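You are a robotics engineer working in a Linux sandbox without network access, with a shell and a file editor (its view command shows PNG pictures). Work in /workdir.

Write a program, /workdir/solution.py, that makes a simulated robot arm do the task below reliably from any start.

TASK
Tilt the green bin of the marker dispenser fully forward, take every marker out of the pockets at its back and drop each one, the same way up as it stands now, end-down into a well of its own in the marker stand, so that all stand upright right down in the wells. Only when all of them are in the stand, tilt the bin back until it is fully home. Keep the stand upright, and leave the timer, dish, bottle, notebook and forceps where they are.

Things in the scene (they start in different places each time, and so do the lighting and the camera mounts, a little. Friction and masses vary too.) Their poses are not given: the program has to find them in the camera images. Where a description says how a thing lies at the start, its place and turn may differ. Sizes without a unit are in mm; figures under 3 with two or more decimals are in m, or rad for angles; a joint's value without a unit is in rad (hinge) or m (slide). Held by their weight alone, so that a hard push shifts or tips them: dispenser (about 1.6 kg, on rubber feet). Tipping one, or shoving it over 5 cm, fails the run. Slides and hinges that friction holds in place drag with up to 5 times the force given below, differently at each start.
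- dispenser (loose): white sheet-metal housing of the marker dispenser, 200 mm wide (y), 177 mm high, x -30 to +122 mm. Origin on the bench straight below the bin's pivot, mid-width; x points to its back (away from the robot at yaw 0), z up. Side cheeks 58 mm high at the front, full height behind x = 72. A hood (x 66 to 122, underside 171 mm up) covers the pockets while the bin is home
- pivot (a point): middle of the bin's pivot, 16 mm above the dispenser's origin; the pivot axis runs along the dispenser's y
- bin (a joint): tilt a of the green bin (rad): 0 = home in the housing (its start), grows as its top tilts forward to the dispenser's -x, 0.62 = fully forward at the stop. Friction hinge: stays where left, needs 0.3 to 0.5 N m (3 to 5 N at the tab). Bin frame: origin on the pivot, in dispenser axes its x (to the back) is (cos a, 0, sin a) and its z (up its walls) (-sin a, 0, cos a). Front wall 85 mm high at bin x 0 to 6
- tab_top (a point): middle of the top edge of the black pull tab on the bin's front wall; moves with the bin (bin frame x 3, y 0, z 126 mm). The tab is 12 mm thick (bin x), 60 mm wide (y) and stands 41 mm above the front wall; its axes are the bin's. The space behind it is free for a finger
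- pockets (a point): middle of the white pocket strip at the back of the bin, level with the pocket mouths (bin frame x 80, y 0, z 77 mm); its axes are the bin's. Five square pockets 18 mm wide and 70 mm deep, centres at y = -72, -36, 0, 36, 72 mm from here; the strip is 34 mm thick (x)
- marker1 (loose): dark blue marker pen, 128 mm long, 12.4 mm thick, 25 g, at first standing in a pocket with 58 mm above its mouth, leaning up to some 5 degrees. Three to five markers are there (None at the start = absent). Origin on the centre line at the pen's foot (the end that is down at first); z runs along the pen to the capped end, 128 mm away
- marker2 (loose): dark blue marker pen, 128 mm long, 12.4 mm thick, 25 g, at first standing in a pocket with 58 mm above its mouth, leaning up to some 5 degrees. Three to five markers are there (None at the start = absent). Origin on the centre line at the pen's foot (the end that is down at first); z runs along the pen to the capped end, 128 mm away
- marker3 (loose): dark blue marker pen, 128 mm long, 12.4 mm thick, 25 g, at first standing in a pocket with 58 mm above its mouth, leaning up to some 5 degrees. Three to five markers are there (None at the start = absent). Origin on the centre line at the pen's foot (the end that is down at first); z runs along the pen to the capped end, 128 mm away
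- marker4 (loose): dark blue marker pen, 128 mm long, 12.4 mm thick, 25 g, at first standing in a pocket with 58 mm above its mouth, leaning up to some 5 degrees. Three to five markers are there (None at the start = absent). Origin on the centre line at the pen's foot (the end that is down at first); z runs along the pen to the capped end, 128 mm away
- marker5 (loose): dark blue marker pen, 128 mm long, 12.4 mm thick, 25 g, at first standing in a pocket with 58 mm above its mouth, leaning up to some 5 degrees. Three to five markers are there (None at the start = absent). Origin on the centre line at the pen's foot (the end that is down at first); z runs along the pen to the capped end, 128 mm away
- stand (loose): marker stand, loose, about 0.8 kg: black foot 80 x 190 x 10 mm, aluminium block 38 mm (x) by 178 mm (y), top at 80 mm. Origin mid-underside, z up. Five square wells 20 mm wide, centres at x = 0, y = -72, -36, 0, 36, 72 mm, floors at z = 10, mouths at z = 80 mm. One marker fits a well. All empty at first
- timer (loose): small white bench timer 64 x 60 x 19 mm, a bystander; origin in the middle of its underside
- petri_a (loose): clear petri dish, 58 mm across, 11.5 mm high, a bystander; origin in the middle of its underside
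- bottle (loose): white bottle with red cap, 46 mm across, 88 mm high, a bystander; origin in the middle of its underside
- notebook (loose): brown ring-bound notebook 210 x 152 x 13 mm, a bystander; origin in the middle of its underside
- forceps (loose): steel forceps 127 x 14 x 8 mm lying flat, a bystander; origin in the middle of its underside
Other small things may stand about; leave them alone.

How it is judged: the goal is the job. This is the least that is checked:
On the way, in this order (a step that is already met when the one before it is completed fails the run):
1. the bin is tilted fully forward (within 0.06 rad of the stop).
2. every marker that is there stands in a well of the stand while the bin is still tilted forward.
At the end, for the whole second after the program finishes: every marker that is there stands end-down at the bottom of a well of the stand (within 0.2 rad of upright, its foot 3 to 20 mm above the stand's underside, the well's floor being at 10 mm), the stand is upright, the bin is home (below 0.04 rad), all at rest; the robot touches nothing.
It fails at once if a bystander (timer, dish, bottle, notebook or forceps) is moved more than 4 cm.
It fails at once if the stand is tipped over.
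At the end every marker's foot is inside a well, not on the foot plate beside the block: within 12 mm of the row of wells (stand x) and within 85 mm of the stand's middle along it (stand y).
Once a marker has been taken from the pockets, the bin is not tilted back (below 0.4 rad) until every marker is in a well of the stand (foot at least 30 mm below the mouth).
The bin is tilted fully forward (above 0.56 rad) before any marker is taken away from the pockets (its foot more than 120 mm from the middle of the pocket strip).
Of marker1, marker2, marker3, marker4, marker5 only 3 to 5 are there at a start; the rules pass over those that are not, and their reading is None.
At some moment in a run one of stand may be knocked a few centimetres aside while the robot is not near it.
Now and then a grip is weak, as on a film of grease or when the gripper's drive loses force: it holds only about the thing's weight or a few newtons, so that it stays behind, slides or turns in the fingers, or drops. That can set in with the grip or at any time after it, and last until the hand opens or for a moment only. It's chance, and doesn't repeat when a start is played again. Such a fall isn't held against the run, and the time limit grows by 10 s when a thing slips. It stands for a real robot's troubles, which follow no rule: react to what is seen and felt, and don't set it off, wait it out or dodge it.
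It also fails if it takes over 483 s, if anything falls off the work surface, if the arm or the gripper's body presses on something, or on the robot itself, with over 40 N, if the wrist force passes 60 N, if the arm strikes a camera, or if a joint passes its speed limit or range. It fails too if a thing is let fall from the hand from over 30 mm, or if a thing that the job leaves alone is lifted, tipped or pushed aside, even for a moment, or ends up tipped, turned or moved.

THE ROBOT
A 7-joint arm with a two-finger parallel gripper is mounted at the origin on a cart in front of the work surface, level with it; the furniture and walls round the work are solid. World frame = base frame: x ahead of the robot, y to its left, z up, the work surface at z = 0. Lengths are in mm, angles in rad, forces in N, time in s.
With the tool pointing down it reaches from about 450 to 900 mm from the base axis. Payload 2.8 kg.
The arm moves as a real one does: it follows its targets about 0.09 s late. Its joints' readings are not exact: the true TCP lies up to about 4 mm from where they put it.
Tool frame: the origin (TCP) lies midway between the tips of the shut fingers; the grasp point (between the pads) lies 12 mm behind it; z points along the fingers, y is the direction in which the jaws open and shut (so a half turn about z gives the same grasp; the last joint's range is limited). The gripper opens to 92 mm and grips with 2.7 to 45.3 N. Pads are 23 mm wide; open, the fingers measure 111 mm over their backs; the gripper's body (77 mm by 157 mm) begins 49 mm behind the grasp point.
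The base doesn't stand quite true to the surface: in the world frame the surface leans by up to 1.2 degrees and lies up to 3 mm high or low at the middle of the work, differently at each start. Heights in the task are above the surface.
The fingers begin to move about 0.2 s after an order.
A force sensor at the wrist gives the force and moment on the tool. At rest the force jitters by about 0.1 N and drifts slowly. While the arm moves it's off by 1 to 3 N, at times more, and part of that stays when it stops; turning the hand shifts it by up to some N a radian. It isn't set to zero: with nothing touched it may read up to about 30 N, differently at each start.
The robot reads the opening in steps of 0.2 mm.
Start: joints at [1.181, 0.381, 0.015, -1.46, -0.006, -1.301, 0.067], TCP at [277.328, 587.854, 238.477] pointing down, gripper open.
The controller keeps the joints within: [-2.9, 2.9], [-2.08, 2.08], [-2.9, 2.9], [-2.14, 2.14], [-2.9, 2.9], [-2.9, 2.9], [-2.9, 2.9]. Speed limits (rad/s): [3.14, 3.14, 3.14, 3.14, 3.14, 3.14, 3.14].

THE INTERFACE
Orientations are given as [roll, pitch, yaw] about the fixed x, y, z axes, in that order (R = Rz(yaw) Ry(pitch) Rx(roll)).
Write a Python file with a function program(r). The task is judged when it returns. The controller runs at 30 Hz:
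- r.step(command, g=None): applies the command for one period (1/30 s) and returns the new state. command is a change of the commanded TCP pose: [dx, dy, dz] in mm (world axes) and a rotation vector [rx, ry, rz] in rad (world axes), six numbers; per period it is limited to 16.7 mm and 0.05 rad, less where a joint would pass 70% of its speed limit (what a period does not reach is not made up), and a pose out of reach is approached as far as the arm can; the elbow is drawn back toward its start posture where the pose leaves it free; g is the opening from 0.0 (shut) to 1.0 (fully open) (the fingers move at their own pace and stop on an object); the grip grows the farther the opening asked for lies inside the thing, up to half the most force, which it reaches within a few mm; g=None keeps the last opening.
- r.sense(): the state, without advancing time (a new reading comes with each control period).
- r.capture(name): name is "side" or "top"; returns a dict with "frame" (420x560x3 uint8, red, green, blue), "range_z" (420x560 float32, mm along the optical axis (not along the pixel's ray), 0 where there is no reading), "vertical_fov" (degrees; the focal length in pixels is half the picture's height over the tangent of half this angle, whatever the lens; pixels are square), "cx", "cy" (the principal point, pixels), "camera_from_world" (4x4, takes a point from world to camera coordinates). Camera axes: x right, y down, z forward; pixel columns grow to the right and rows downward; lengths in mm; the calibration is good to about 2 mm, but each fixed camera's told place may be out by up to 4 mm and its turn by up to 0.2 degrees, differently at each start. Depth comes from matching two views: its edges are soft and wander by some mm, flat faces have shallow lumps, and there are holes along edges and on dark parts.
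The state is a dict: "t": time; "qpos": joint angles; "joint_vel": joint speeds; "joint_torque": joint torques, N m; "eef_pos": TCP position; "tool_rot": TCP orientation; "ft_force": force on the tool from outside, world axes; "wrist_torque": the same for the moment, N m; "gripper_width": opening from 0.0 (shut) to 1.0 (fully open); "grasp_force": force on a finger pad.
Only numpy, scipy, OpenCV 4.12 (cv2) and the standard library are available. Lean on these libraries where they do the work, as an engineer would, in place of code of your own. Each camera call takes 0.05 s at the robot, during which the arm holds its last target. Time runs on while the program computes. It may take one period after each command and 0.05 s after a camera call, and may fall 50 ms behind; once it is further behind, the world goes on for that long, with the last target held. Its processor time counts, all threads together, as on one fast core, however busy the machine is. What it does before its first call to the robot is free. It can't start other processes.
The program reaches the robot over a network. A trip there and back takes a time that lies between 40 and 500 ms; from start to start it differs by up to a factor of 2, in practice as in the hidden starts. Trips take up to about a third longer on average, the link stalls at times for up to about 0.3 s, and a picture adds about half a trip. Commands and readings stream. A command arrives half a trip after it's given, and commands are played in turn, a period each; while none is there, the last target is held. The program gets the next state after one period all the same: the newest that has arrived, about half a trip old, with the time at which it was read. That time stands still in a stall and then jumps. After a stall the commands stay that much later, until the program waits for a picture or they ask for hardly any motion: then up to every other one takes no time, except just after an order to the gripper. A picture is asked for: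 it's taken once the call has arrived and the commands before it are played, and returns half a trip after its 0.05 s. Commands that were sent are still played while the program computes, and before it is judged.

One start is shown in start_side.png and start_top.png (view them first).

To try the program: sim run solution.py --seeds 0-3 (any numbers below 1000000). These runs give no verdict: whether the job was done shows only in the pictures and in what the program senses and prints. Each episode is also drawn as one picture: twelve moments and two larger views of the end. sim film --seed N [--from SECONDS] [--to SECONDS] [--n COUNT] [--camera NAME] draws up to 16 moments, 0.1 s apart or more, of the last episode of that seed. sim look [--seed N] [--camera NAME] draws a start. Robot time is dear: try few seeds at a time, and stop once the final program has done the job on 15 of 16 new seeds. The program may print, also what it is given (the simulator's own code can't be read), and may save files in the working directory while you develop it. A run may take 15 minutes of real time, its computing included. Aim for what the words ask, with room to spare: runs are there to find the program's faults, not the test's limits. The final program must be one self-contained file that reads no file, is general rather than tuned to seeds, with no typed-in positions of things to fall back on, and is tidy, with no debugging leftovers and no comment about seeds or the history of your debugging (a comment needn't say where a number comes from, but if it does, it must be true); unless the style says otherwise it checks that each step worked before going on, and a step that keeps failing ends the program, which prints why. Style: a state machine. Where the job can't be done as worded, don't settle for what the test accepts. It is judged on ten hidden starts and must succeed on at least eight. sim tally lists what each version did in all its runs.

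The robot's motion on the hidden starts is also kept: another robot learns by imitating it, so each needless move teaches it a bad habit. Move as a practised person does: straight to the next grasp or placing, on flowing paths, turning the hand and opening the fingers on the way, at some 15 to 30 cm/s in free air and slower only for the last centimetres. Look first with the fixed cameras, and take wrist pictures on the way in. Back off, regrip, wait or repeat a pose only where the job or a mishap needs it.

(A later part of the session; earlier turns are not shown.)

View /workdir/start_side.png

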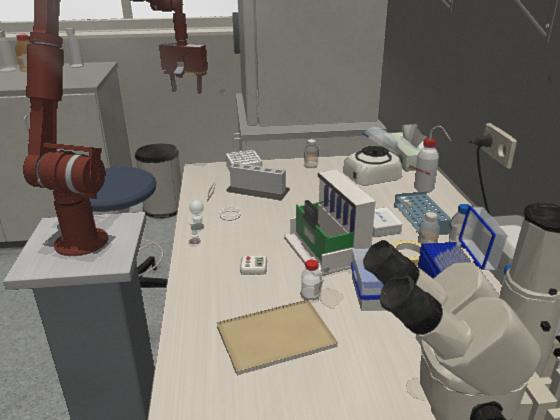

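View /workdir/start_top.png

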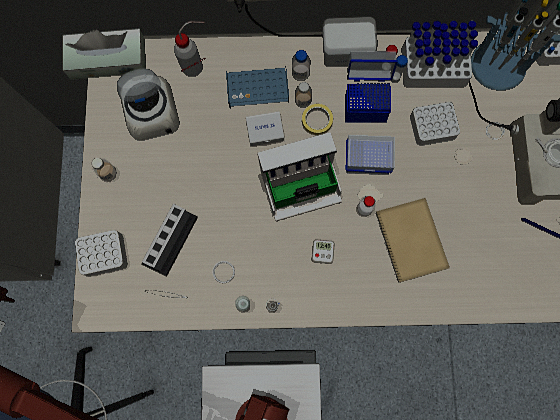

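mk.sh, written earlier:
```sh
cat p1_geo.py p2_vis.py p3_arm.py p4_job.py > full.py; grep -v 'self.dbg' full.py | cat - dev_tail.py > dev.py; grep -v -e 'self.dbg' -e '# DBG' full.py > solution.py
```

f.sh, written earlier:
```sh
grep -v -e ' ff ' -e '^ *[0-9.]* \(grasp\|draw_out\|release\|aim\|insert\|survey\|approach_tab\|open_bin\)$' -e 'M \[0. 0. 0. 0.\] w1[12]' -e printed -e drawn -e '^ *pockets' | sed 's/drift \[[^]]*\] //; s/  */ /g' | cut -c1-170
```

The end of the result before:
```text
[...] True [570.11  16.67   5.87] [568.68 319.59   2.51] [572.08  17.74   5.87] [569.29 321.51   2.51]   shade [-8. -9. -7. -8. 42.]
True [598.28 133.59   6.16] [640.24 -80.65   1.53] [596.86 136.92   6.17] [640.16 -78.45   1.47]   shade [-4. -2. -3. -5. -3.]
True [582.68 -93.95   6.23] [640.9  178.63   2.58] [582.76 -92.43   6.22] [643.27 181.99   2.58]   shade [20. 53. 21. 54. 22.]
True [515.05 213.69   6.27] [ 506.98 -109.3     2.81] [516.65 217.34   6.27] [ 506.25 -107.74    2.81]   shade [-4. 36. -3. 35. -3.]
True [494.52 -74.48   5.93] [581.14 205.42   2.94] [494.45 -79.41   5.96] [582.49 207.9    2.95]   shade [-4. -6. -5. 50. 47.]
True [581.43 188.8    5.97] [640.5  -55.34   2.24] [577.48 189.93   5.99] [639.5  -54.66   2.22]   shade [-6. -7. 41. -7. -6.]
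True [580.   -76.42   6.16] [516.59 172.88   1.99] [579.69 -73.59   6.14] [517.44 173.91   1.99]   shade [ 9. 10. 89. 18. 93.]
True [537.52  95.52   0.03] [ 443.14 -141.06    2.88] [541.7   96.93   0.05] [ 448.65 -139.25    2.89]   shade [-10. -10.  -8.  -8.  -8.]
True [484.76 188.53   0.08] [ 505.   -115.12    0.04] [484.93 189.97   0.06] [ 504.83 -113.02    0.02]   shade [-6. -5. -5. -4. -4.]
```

```bash
cd /workdir && sh mk.sh; wc -l solution.py; cat f.sh mk.sh; sim tally | tail -40
```

```bash
cd /workdir && cat p4_job.py
```

```bash
cd /workdir && cat p1_geo.py p3_arm.py
```

```bash
cd /workdir && cat p2_vis.py
```

```text
1248 solution.py
grep -v -e ' ff ' -e '^ *[0-9.]* \(grasp\|draw_out\|release\|aim\|insert\|survey\|approach_tab\|open_bin\)$' -e 'M \[0. 0. 0. 0.\] w1[12]' -e printed -e drawn -e '^ *pockets' | sed 's/drift \[[^]]*\] //; s/  */ /g' | cut -c1-170
cat p1_geo.py p2_vis.py p3_arm.py p4_job.py > full.py; grep -v 'self.dbg' full.py | cat - dev_tail.py > dev.py; grep -v -e 'self.dbg' -e '# DBG' full.py > solution.py
versions 1-2: 8 runs
version 3, explore.py: 1 runs, on seeds 0; peak wrist force 20 N, highest fall 35 mm, largest shift of a thing to be left alone 31 mm
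version 4, dev.py: 1 runs, on seeds 0; peak wrist force 15 N, highest fall 0 mm, largest shift of a thing to be left alone 0 mm
version 5, dev.py: 3 runs, on seeds 0-2; peak wrist force 34 N, highest fall 2 mm, largest shift of a thing to be left alone 0 mm
version 6, dev.py: 2 runs, on seeds 0-1; peak wrist force 60 N, highest fall 0 mm, largest shift of a thing to be left alone 0 mm
version 7, dev.py: 2 runs, on seeds 0-1; peak wrist force 47 N, highest fall 2 mm, largest shift of a thing to be left alone 0 mm
version 8, dev.py: 6 runs, on seeds 2-7; peak wrist force 48 N, highest fall 1 mm, largest shift of a thing to be left alone 0 mm
version 9, devi.py: 1 runs, on seeds 7; peak wrist force 48 N, highest fall 157 mm, largest shift of a thing to be left alone 0 mm
version 10, devi.py: 2 runs, on seeds 7-8; peak wrist force 48 N, highest fall 157 mm, largest shift of a thing to be left alone 0 mm
version 11, devi.py: 2 runs, on seeds 7-8; peak wrist force 48 N, highest fall 393 mm, largest shift of a thing to be left alone 885 mm
version 12, devi.py: 3 runs, on seeds 7-9; peak wrist force 40 N, highest fall 172 mm, largest shift of a thing to be left alone 30 mm
version 13, devj.py: 1 runs, on seeds 10; peak wrist force 38 N, highest fall 124 mm, largest shift of a thing to be left alone 0 mm
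version 14, devi.py: 3 runs, on seeds 9,11-12; peak wrist force 0 N, highest fall 0 mm, largest shift of a thing to be left alone 0 mm
The program as it stands hasn't run.
```

```text
# ---------------------------------------------------------------- the job
class GiveUp(Exception):
    pass


def lying_frame(foot, cap):
    """The frame of a lying marker: at the place for the fingers, z to its cap, x downward."""
    along = unit(cap - foot)
    across = unit(np.cross(UP, along))
    return pose(np.c_[np.cross(across, along), across, along], foot + along * GRIP_HEIGHT)


def lying_grasp(marker, place, lean, flip):
    """The tool pose at `place` along a lying marker, leaning toward its cap, tips on the bench."""
    lift = abs(np.sin(lean)) * PAD_WIDTH / 2 + np.cos(lean) * TIP + 1.2 - MARKER_WIDTH / 2
    return marker @ pose(pitch(lean - np.pi / 2) @ yaw(flip) @ DOWN,
                         [-lift, 0, place - 8 * np.sign(lean)])


class Job:
    """The state machine: each state is a method that returns the next state."""

    BETWEEN_MARKERS = 26.5    # the opening that puts the fingers midway between the pockets
    TRAVEL_HEIGHT = 195.      # of the fingertips, or of a held marker's foot: clears the hood
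    AIM_HEIGHT = 160.         # of the foot, for the last look: clears the markers in the stand
    AIM_OFFSETS = [(0, 0, 0), (0, 0, 0), (0, 3, 0), (0, -3, 0), (3, 0, 0), (-3, 0, 0)]  # by misses

    def __init__(self, robot):
        self.arm, self.scene = Arm(robot), Scene()
        self.joints = {}        # as last read at the bin and at the stand, for the arm's error there
        self.tries = {}
        self.gripped = set()    # the pockets in which the fingers have felt a marker
        self.pockets, self.filled = [], []    # the pockets and the wells that hold a marker

    def run(self):
        state = self.survey
        try:
            while state:
                print(f"{self.arm.state['t']:.1f} {state.__name__}")  # DBG
                state = state()
            print("Done: every marker is in the stand and the bin is home.")
        except GiveUp as reason:
            print(f"Stopped: {reason}.")

    def failures(self, reason):
        return self.tries.get((reason, len(self.filled)), 0)

    def retry(self, state, reason, limit=3):
        """Count a mishap and go to `state`; one that keeps coming ends the program."""
        if self.failures(reason) >= limit:
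            raise GiveUp(f"again and again {reason}")
        self.tries[reason, len(self.filled)] = self.failures(reason) + 1
        print(f"At {self.arm.state['t']:.1f} s {reason}.")
        return state

    # -- looking and moving
    def take_pictures(self, place):
        """Let the arm settle and look with both cameras."""
        self.arm.hold(.13)
        pictures = [self.arm.picture("side"), self.arm.picture("top")]
        self.joints[place] = pictures[-1].joints
        self.free_force = self.arm.state["ft_force"].copy()
        if np.linalg.norm((self.arm.read_pose() - self.arm.target)[:3, 3]) > 6:
            self.arm.target = self.arm.read_pose()    # the controller has cut a command short
        self.scene.loosen("dispenser", [1., 1., .007])
        self.scene.loosen("stand", [1., 1., .007])
        return pictures

    def report(self):  # DBG
        sc,a=self.scene,self.arm;np.set_printoptions(suppress=True,linewidth=200)  # DBG
        print('   drift',(a.read_pose()-a.target)[:3,3].round(1),'err',(np.linalg.inv(sc.arm_error(a.state['qpos']))@a.read_pose()-a.read_pose())[:3,3].round(1),'D',sc['dispenser'].round(2),'S',sc['stand'].round(2),'bin',sc['bin'].round(3),'M',sc['marker'].round(2),'w%.1f f%.1f'%(a.width,a.state['grasp_force']))  # DBG

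    def go(self, place, waypoints, **options):
        """Follow true tool poses, allowing for the arm's error at the place they lead to."""
        error = self.scene.arm_error(self.joints.get(place, self.arm.state["qpos"]))
        return self.arm.follow([(error @ tool, speed) for tool, speed in waypoints], **options)

    def here(self):
        return np.linalg.inv(self.scene.arm_error(self.arm.state["qpos"])) @ self.arm.target

    def at_height(self, tool, height, point=(0, 0, 0)):
        """The tool pose moved up or down until a point on it is at this height."""
        return shifted(tool, UP * (height - self.scene.height(apply(tool, point))))

    def square_to_bin(self, point, lean, on_tool):
        """The hand, jaws along the bin and leaning toward its back, with a point of it at `point`."""
        rotation = self.scene.frame("dispenser")[:3, :3] @ pitch(lean) @ DOWN
        return pose(rotation, point - rotation @ on_tool)

    def pushed(self, tool, limit):
        """A guard that tells when, near this pose, the hand feels an upward force."""
        def guard():
            state = self.arm.state
            near = np.linalg.norm((state["eef_pos"] - tool[:3, 3])[:2]) < 30
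            return near and state["ft_force"][2] - self.free_force[2] > limit
        return guard

    # -- swinging the bin
    def on_tab(self, tilt):
        """Fingertips on the tab's top: (tool pose, contact point, direction of the push).
        Bearing down keeps the dispenser from sliding or tipping when the hinge is stiff."""
        point = apply(self.scene.bin_at(tilt), [TAB_BACK, 0, TAB_TOP])
        share = tilt / BIN_STOP
        return (self.square_to_bin(point, .03 + .12 * share, [0, 0, TIP]), point,
                np.array([-.55 * (1 - share), 0, -1]))

    def on_strip(self, tilt):
        """Shut fingertips on the pocket strip, between two pockets and clear of the tab.
        Pushing at the tab would shove the dispenser; the hand leans to keep clear of the hood."""
        frame, share = self.scene.bin_at(tilt), tilt / BIN_STOP
        lean = -.3 * (1 - share)
        y = SLOTS[:2].mean()
        if lean + tilt > 0:
            point, on_tool = apply(frame, [72, y, POCKET_MOUTH]), [PAD_WIDTH / 2, 0, TIP]
        else:
            point, on_tool = apply(frame, [63, y, POCKET_MOUTH]), [PAD_WIDTH / 2 - 9, 0, TIP]
        return self.square_to_bin(point, lean, on_tool), point, np.array([.3 + .2 * share, 0, -1])

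    def swing_bin(self, contact, start, end):
        """Land on the bin and push it round. The force builds up until the hinge gives way and
        then follows the torque that is felt; the arm's springiness is allowed for."""
        arm, sense = self.arm, np.sign(end - start)
        housing = self.scene.bin_at(0)
        pivot, axis = housing[:3, 3], -sense * housing[:3, 1]
        error = self.scene.arm_error(self.joints["bin"])
        tool, point, _ = contact(start)
        on_tool = apply(np.linalg.inv(tool), point)
        self.go("bin", [(shifted(tool, UP * 22), 150), (tool, 50)])
        zero, radius_error = arm.state["ft_force"].copy(), 0.

        def lever_to(point):
            return point - pivot - axis * (axis @ (point - pivot))

        def felt():
            """The angle that the fingertips have gone round, their lever, and their force."""
            lever = lever_to(apply(np.linalg.inv(error) @ arm.read_pose(), on_tool))
            return (np.cross(unit(lever_to(point)), unit(lever)) @ axis, lever,
                    zero - arm.state["ft_force"])

        def push(tilt, torque):
            nonlocal radius_error
            tool, touch, direction = contact(tilt)
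            lever, direction = lever_to(touch), housing[:3, :3] @ direction
            _, felt_lever, felt_force = felt()
            if felt_force[2] < -5:
                off = np.clip(np.linalg.norm(felt_lever) - np.linalg.norm(lever_to(point)), -4, 4)
                radius_error += (off - radius_error) * 5 / RATE
            force = direction * torque / (np.cross(lever, direction) @ axis)
            force *= min(1, 46 / (np.linalg.norm(force) + 1e-9))
            force -= unit(lever) * min(torque / 100, 3)
            tool = shifted(tool, unit(lever) * radius_error)
            arm.step(preloaded(error @ tool, arm.state["qpos"], apply(error, touch), force))
            self.n+=1  # DBG
            if self.n%30==99: print('     %.1f a %.2f ff %.0f r %.1f felt %.3f %.0f'%(arm.state['t'],tilt,torque,radius_error,felt()[0],np.cross(*felt()[1:]) @ axis),(housing[:3,:3].T@(zero-arm.state['ft_force'])).round(1))  # DBG

        self.n=0  # DBG
        torque, seated = 0., None
        while torque < 2200 and (seated is None or felt()[0] - seated < .008):
            if seated is None and felt()[2][2] < -6:
                seated = felt()[0]
            torque += (2700 - torque) * .6 / RATE
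            push(start, torque)
        travel = abs(end - start) + .03
        for share in np.linspace(0, 1, round((.5 + travel / .4) * RATE)):
            _, lever, force = felt()
            if np.linalg.norm(force) > 52:
                break
            if share < .9:
                torque += (np.clip(np.cross(lever, force) @ axis, 300, 2600) - torque) * 2.5 / RATE
            tilt = start + sense * travel * (.5 - .5 * np.cos(np.pi * share))
            push(tilt, torque)
        print('   hinge',round(torque))  # DBG
        for share in np.r_[np.ones(4), np.linspace(1, 0, 10)]:
            push(tilt - sense * .03 * (1 - share), torque * share)

    def look_at_bin(self, pictures):
        """Measure the tilt, and where the push has left the dispenser."""
        self.scene.loosen("dispenser", [5., 5., .03])
        self.scene.fit(pictures, ["dispenser", "hand"], 7)
        self.scene.find_tilt(pictures)
        self.scene.fit(pictures, ["bin"], 0)
        self.report()  # DBG
        return self.scene["bin"][0]

    # -- markers
    def pocket_grasp(self, pocket):
        """(tool pose, marker frame). The arm can't reach in along the tilted marker, so the hand
        stays upright and holds it aslant. Markers lie against the front of their pockets."""
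        marker = self.scene.bin_at(BIN_STOP) @ pose(
            position=[POCKET_X - 2.8, SLOTS[pocket], POCKET_FLOOR + GRIP_HEIGHT])
        return self.square_to_bin(marker[:3, 3], 0, [0, 0, -PAD_DEPTH]), marker

    def next_well(self):
        return next(well for well in self.well_order if well not in self.filled)

    def over_well(self, azimuth, foot_height):
        """The tool pose that holds the marker plumb over the next well."""
        marker = self.scene.frame("stand") @ pose(
            yaw(azimuth), [0, SLOTS[self.next_well()], foot_height + GRIP_HEIGHT])
        return marker @ np.linalg.inv(self.scene.marker_in_hand())

    def clearance(self, tool, obstacles):
        local = apply(np.linalg.inv(tool), obstacles)
        local = local[(abs(local[:, :2]) < [80, 100]).all(1), None]
        boxes = MODELS["hand"].boxes
        outside = np.maximum(np.maximum(boxes[:, :, 0] - local, local - boxes[:, :, 1]), 0)
        return np.linalg.norm(outside, axis=2).min(initial=np.inf)

    def best_pose(self, options, obstacles, room):
        """Of (tool pose, extra cost) options, the index of the one that is in reach, has room and
        needs the least turn of the hand; None if there is none."""
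        here, costs = self.here(), {}
        for index, (tool, extra) in enumerate(options):
            raised = shifted(tool, UP * (self.TRAVEL_HEIGHT - WELL_FLOOR))
            if wrist_span(tool) > WRIST_SPAN[0] and wrist_span(raised) < WRIST_SPAN[1]:
                clearance = self.clearance(tool, obstacles)
                if clearance > 2:
                    costs[index] = (np.linalg.norm(turn_between(here, tool)) + extra
                                    + .3 * max(room - clearance, 0))
        for index in sorted(costs, key=costs.get):
            joints = joints_for(options[index][0], self.arm.state["qpos"])
            if joints is not None and forearm_distance(joints, obstacles) > 75:
                return index
        return None

    def other_markers(self):
        """Points along the markers that stand in pockets and in wells."""
        return np.r_[apply(self.scene.frame("bin"),
                           grid([POCKET_X - 3], SLOTS[self.pockets], np.linspace(80, 131, 6))),
                     apply(self.scene.frame("stand"), grid([0], SLOTS[self.filled], np.linspace(83, 134, 6)))]

    def choose_azimuth(self):
        """Decide which way the hand is to lean over the next well. A marker can swing about the
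        jaws' axis, so that axis should point at the side camera, which then sees the swing."""
        azimuths = np.arange(0, 2 * np.pi, np.pi / 18)
        tools = [self.over_well(azimuth, WELL_FLOOR) for azimuth in azimuths]
        sight = unit((tools[0][:3, 3] - self.side_eye) * [1, 1, 0])
        best = self.best_pose([(tool, 2.5 * (1 - abs(tool[:3, 1] @ sight))) for tool in tools],
                              np.r_[self.clutter, self.other_markers()], 16)
        if best is None:
            raise GiveUp("the hand has no room to put the marker in its well")
        self.azimuth = azimuths[best]

    def obstacles(self, top, lowest):
        """Points of whatever stands higher than `lowest`, filled in below the visible surfaces."""
        points = self.scene.cloud(top)[::2, ::2].reshape(-1, 3)
        heights = self.scene.relief(top)
        arm = ndimage.binary_dilation(heights > self.TRAVEL_HEIGHT + 20, iterations=4)
        points = points[((heights > lowest) & ~arm)[::2, ::2].ravel()]
        points = np.concatenate([points - UP * drop for drop in range(0, 180, 25)])
        return points[self.scene.height(points) > lowest]

    def foot(self):
        return self.scene.marker_in_hand() @ pose(position=-UP * GRIP_HEIGHT)

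    def lost(self):
        return self.arm.width < MARKER_WIDTH - 2.5

    def check_stand(self, pictures):
        self.scene.follow_stand(pictures)
        self.scene.loosen("stand", [1., 1., .007])
        self.scene.fit(pictures, ["stand"], 3)

    def close_on_marker(self, tool, marker):
        """Shut the fingers, and meanwhile see that the stand is where it was; True if they hold."""
        arm, scene = self.arm, self.scene
        arm.opening = MARKER_WIDTH / 2
        arm.hold(FINGER_DELAY + .15)
        self.check_stand([arm.picture("top")])
        for _ in range(RATE // 2):
            if arm.width < MARKER_WIDTH + 1:
                break
            arm.step(arm.target)
        scene.hold = np.linalg.inv(tool) @ marker
        scene.reset("marker", [0, 0, 0, 0])
        self.report()  # DBG
        return not self.lost() and arm.width < MARKER_WIDTH + 2

    def let_go(self):
        self.arm.opening = self.BETWEEN_MARKERS
        self.arm.hold(FINGER_DELAY + .15)

    def rise(self):
        """The waypoint that takes the fingertips straight up, clear of everything."""
        tool = self.here()
        return self.at_height(tool, max(self.TRAVEL_HEIGHT + 5, self.scene.height(tool[:3, 3]))), 200

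    def note_pockets(self, top):
        """Bring the list of full pockets up to date with what can be seen."""
        seen = self.scene.row_of_markers(top, "bin", [POCKET_X - 5], np.arange(88, 131, 4))
        print('   pockets',seen)  # DBG
        self.pockets = [i for i in self.pocket_order
                        if seen[i] or (seen[i] is None and i in self.pockets)]

    def note_markers(self, top):
        """The same for pockets and wells alike, when the hand is empty."""
        self.note_pockets(top)
        seen = self.scene.row_of_markers(top, "stand", [-5, 0, 5], np.arange(90, 135, 4))
        print('   wells',seen)  # DBG
        self.filled = [i for i in self.well_order
                       if seen[i] or (seen[i] is None and i in self.filled)]
        self.count = max(self.count, len(self.pockets) + len(self.filled))

    def missing(self):
        return self.count - len(self.pockets) - len(self.filled)

    def next_job(self):
        if self.pockets:
            return self.grasp
        if self.missing() > 0:
            raise GiveUp("a marker has fallen where it can't be seen or picked up")
        return self.approach_strip

    # -- the states
    def survey(self):
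        scene = self.scene
        pictures = [self.arm.picture("side"), self.arm.picture("top")]
        self.first_view, self.parking = pictures[1], self.arm.target
        if not scene.survey(self.first_view) or len(scene.fit(pictures, ["dispenser", "stand"], 5)) < 2:
            return self.retry(self.survey, "the dispenser or the stand wasn't found")
        self.side_eye = scene.eye(pictures[0])
        dispenser, stand = scene.frame("dispenser"), scene.frame("stand")
        # Nearest marker first; the wells are filled so that the hand leans over empty ones.
        slots = list(range(len(SLOTS)))
        self.pocket_order = slots[::-1] if dispenser[:3, 1] @ (stand - dispenser)[:3, 3] > 0 else slots
        full = scene.markers_under_hood(self.first_view)
        self.pockets = [i for i in self.pocket_order if full[i]]
        self.count = len(self.pockets)
        spread = np.rint(np.linspace(0, slots[-1], self.count))
        self.well_order = sorted(slots[::-1] if dispenser[:3, 0] @ stand[:3, 1] < 0 else slots,
                                 key=lambda well: well not in spread)
        points = self.obstacles(self.first_view, 70)
        self.clutter = points[(abs(apply(np.linalg.inv(stand), points)[:, :2]) > [50, 105]).any(1)]
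        print(self.pockets, self.well_order)  # DBG
        return self.approach_tab

    def approach_tab(self):
        self.arm.opening = self.BETWEEN_MARKERS
        tool = self.on_tab(self.scene["bin"][0])[0]
        self.go("bin", [(self.at_height(tool, self.TRAVEL_HEIGHT), FREE)])
        pictures = self.take_pictures("bin")
        self.arm.target = self.arm.read_pose()    # the first move takes up a few mm of slack
        if "hand" not in self.scene.fit(pictures, ["dispenser", "hand"], 5):
            return self.retry(self.approach_tab, "the hand wasn't found in the pictures")
        self.report()  # DBG
        return self.open_bin

    def open_bin(self):
        self.swing_bin(self.on_tab, self.scene["bin"][0], BIN_STOP)
        above = self.at_height(self.pocket_grasp(self.pockets[0])[0], self.TRAVEL_HEIGHT + 5)
        self.go("bin", [self.rise(), (above, FREE)])
        if self.look_at_bin(self.take_pictures("bin")) < BIN_STOP - .045:
            return self.retry(self.approach_tab, "the bin stopped short of fully forward")
        return self.grasp

    def grasp(self):
        tool, marker = self.pocket_grasp(self.pockets[0])
        aside = tool[:3, 1] * (0, 2, -2, 0)[self.failures("a finger landed on a marker")]
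        self.arm.opening = self.BETWEEN_MARKERS
        way = [(shifted(tool, UP * 35 + aside), 150), (shifted(tool, aside), 70), (tool, 70)]
        if np.linalg.norm((self.here() - tool)[:2, 3]) > 12:
            way = [self.rise(), (self.at_height(tool, self.TRAVEL_HEIGHT + 5), FREE), *way]
        if not self.go("bin", way, guard=self.pushed(tool, 8)):
            self.go("bin", [self.rise()])
            self.look_at_bin(self.take_pictures("bin"))
            return self.retry(self.grasp, "a finger landed on a marker")
        if not self.close_on_marker(tool, marker):
            self.let_go()
            self.count -= self.pockets[0] not in self.gripped    # then it may never have held one
            return self.retry(self.search, "the fingers found no marker in the pocket")
        self.gripped.add(self.pockets[0])
        if self.arm.state["grasp_force"] < 8:
            self.let_go()
            return self.retry(self.grasp, "the grip was weak", 6)
        return self.draw_out

    def draw_out(self):
        held = self.here()
        pocket = self.pockets.pop(0)
        if self.carry([(shifted(held, self.scene.bin_at(BIN_STOP)[:3, 2] * 88), 150)]):
            return self.aim
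        if np.linalg.norm((self.arm.read_pose() - held)[:3, 3]) < 90:
            self.pockets.insert(0, pocket)
            return self.retry(self.grasp, "the marker stayed behind", 6)
        return self.retry(self.search, "the marker slipped out", 6)

    def carry(self, way_out):
        """Take the held marker to just above its well; False if it slips out on the way."""
        self.choose_azimuth()
        clear = self.at_height(way_out[-1][0], self.TRAVEL_HEIGHT, self.foot()[:3, 3])
        return self.go("stand", [*way_out, (clear, FREE),
                                 (self.over_well(self.azimuth, self.TRAVEL_HEIGHT), FREE),
                                 (self.over_well(self.azimuth, self.AIM_HEIGHT), 200)],
                       tip=self.foot(), guard=self.lost)

    def aim(self):
        """Measure well, hand and marker together, from just above the well."""
        scene = self.scene
        pictures = self.take_pictures("stand")
        if self.lost():
            return self.retry(self.search, "the marker slipped out", 6)
        moved = scene.follow_stand(pictures)
        scene.fit(pictures, ["stand"] if moved else ["dispenser", "stand", "hand"], 3)
        swing = scene["marker"][3]
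        if not scene.find_held_marker(pictures, self.other_markers()):
            print("The held marker doesn't show; it is taken to sit as it was gripped.")
        self.report()  # DBG
        known = self.pockets
        self.note_pockets(pictures[1])
        self.pockets = [i for i in self.pocket_order if i in known + self.pockets]
        if moved or abs(scene["marker"][3] - swing) > .15:
            self.choose_azimuth()
            self.go("stand", [(self.over_well(self.azimuth, self.AIM_HEIGHT), 150)], tip=self.foot())
            return self.retry(self.aim, "the stand or the marker has shifted", 8)
        return self.insert

    def insert(self):
        """Lower the marker, slowly through the mouth, so that a miss is felt in time."""
        aside = self.AIM_OFFSETS[self.failures("the marker missed the well")]
        heights = ((self.AIM_HEIGHT - 15, 100), (WELL_MOUTH + 6, 180), (WELL_MOUTH - 7, CREEP),
                   (WELL_FLOOR + 4, NEAR),
                   # A marker that seems to have slid down is lowered until the floor is felt.
                   (WELL_FLOOR + 4 + min(self.scene["marker"][2] + 6, 0), CREEP))
        blocked = self.pushed(self.here(), 5)
        i=len(self.arm.robot.rec['log']);f=self.arm.state['ft_force']  # DBG
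        done = self.go("stand", [(shifted(self.over_well(self.azimuth, z), aside), speed)
                                 for z, speed in heights],
                       tip=self.foot(), guard=lambda: blocked() or self.lost())
        print('   force',abs(np.array([l[0]['ft_force'] for l in self.arm.robot.rec['log'][i:]])-f).max(0).round(1))  # DBG
        depth = WELL_MOUTH - self.scene.height((self.arm.read_pose() @ self.foot())[:3, 3])
        if done or depth > 45:
            return self.release
        if self.lost():
            return self.retry(self.search, "the marker slipped out", 6)
        self.go("stand", [(self.at_height(self.here(), self.AIM_HEIGHT, self.foot()[:3, 3]), 150)])
        return self.retry(self.aim, "the marker missed the well", len(self.AIM_OFFSETS) - 1)

    def release(self):
        self.let_go()
        self.filled.append(self.next_well())
        return self.next_job()

    def search(self):
        """Take stock after a mishap: from where the hand is, then with the arm out of the view."""
        self.arm.opening = self.BETWEEN_MARKERS
        for parked in (False, True):
            self.go("elsewhere", [(self.parking, FREE) if parked else self.rise()])
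            self.arm.hold(.5)
            self.view = self.arm.picture("top")
            if parked and self.scene.find_dispenser(self.view):
                self.scene.fit([self.view], ["dispenser"], 5)
            self.check_stand([self.view])
            self.note_markers(self.view)
            fallen = self.scene.find_fallen_marker(self.view, self.first_view)
            print('   fallen',fallen)  # DBG
            if fallen and (fallen[2] or parked):
                self.fallen = lying_frame(*fallen[:2])
                return self.pick_up
            if not fallen and self.missing() == 0:
                break
        return self.next_job()

    def pick_up(self):
        """Take a lying marker near its cap, the hand leaning that way so that it can stand it up.
        If that is out of reach, take it any other way, to lay it down somewhere better."""
        scene, marker = self.scene, self.fallen
        points = self.obstacles(self.view, scene.height(marker[:3, 3]) + 2)
        local = apply(np.linalg.inv(marker), points)
        alongside = abs(local[:, 2] + GRIP_HEIGHT - MARKER_LENGTH / 2) < MARKER_LENGTH / 2 + 10
        itself = alongside & (np.hypot(local[:, 0], local[:, 1]) < 16)
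        self.around = points[~itself]
        # If something overhangs the marker, it is first drawn out from under that.
        over = local[alongside & ~itself & (abs(local[:, 1]) < 12) & (local[:, 0] < 0), 2]
        away = np.sign(MARKER_LENGTH / 2 - GRIP_HEIGHT - over.mean()) if len(over) > 5 else 0
        slide = marker[:3, 2] * 35 * away
        for places, leans, then in (([0], np.arange(.3, .81, .1), self.lift),
                                    ([0, -40, -80], np.linspace(-.8, .8, 7), self.lay_better)):
            options = [(lying_grasp(marker, place, lean, flip), 3 * abs(lean - np.mean(leans)))
                       for place, lean, flip in itertools.product(places, leans, (0, np.pi))]
            best = self.best_pose(options, np.r_[self.around, self.around - slide], 15)
            if best is not None:
                break
        else:
            print("A marker has fallen where the hand can't take it.")
            return self.next_job()
        tool = options[best][0]
        out = shifted(tool, UP * 4 + slide)
        self.way_up = [(out, 50), (shifted(out, UP * 40), NEAR)]
        self.go("bench", [self.rise(), (self.at_height(tool, self.TRAVEL_HEIGHT + 5), FREE),
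                          (shifted(tool, UP * 60), 200)])
        scene.fit(self.take_pictures("bench"), ["hand"], 4)
        self.go("bench", [(shifted(tool, UP * 10), NEAR), (tool, CREEP)], guard=self.pushed(tool, 5))
        if self.close_on_marker(tool, marker):
            return then
        self.let_go()
        return self.retry(self.search, "the fingers missed the fallen marker")

    def lift(self):
        if self.carry(self.way_up):
            return self.aim
        return self.retry(self.search, "the marker slipped out", 6)

    def lay_better(self):
        """Lay the held marker on the nearest bare spot, turned so that its cap is in reach."""
        scene, here, options = self.scene, self.here(), []
        bare = scene.bare_bench(self.view)
        axis = grid(np.linspace(-.5, .5, 5) * MARKER_LENGTH, [0], [MARKER_WIDTH / 2 + 1])
        for radius, bearing, angle in grid(range(500, 761, 40), np.arange(-.9, .91, .07), range(-3, 4)):
            x, y, _ = yaw(bearing)[:, 0] * radius
            line = apply(scene.on_table(x, y, bearing + angle * .6), axis)
            if self.view.read(bare, scene.project(self.view, line)[0]).min() < 22:
                continue
            marker = lying_frame(line[0], line[-1])
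            regrasp = lying_grasp(marker, 0, .5, np.pi)
            if wrist_span(regrasp) > WRIST_SPAN[0] + 15 and self.clearance(regrasp, self.around) > 15:
                options.append((marker @ np.linalg.inv(scene.hold),
                                np.linalg.norm(line[2] - here[:3, 3]) / 200))
        best = self.best_pose(options, self.around, 12)
        if best is None:
            self.let_go()
            self.go("bench", [self.rise()])
            raise GiveUp("there is no room on the bench to turn a fallen marker round")
        tool = options[best][0]
        self.go("bench", [*self.way_up, (self.at_height(self.way_up[-1][0], self.TRAVEL_HEIGHT + 5), 200),
                          (self.at_height(tool, self.TRAVEL_HEIGHT + 5), FREE),
                          (shifted(tool, UP * 12), 200), (tool, 30)], guard=self.lost)
        self.let_go()
        return self.retry(self.search, "a fallen marker lay awkwardly")

    def approach_strip(self):
        above = self.at_height(self.on_strip(self.scene["bin"][0])[0], self.TRAVEL_HEIGHT)
        self.go("bin", [self.rise(), (above, FREE)])
        pictures = self.take_pictures("bin")
        self.look_at_bin(pictures)
        self.check_stand(pictures)
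        self.note_markers(pictures[1])
        if self.pockets or self.missing() > 0:
            return self.retry(self.search, "not every marker is in the stand")
        return self.close_bin

    def close_bin(self):
        self.arm.opening = 0
        self.swing_bin(self.on_strip, self.scene["bin"][0], 0)
        self.go("bin", [(self.on_strip(0)[0] @ pose(position=[0, 0, -115]), 150)])
        if self.look_at_bin(self.take_pictures("bin")) > .028:
            return self.retry(self.close_bin, "the bin stopped short of home")
        return None


def program(r):
    Job(r).run()
```

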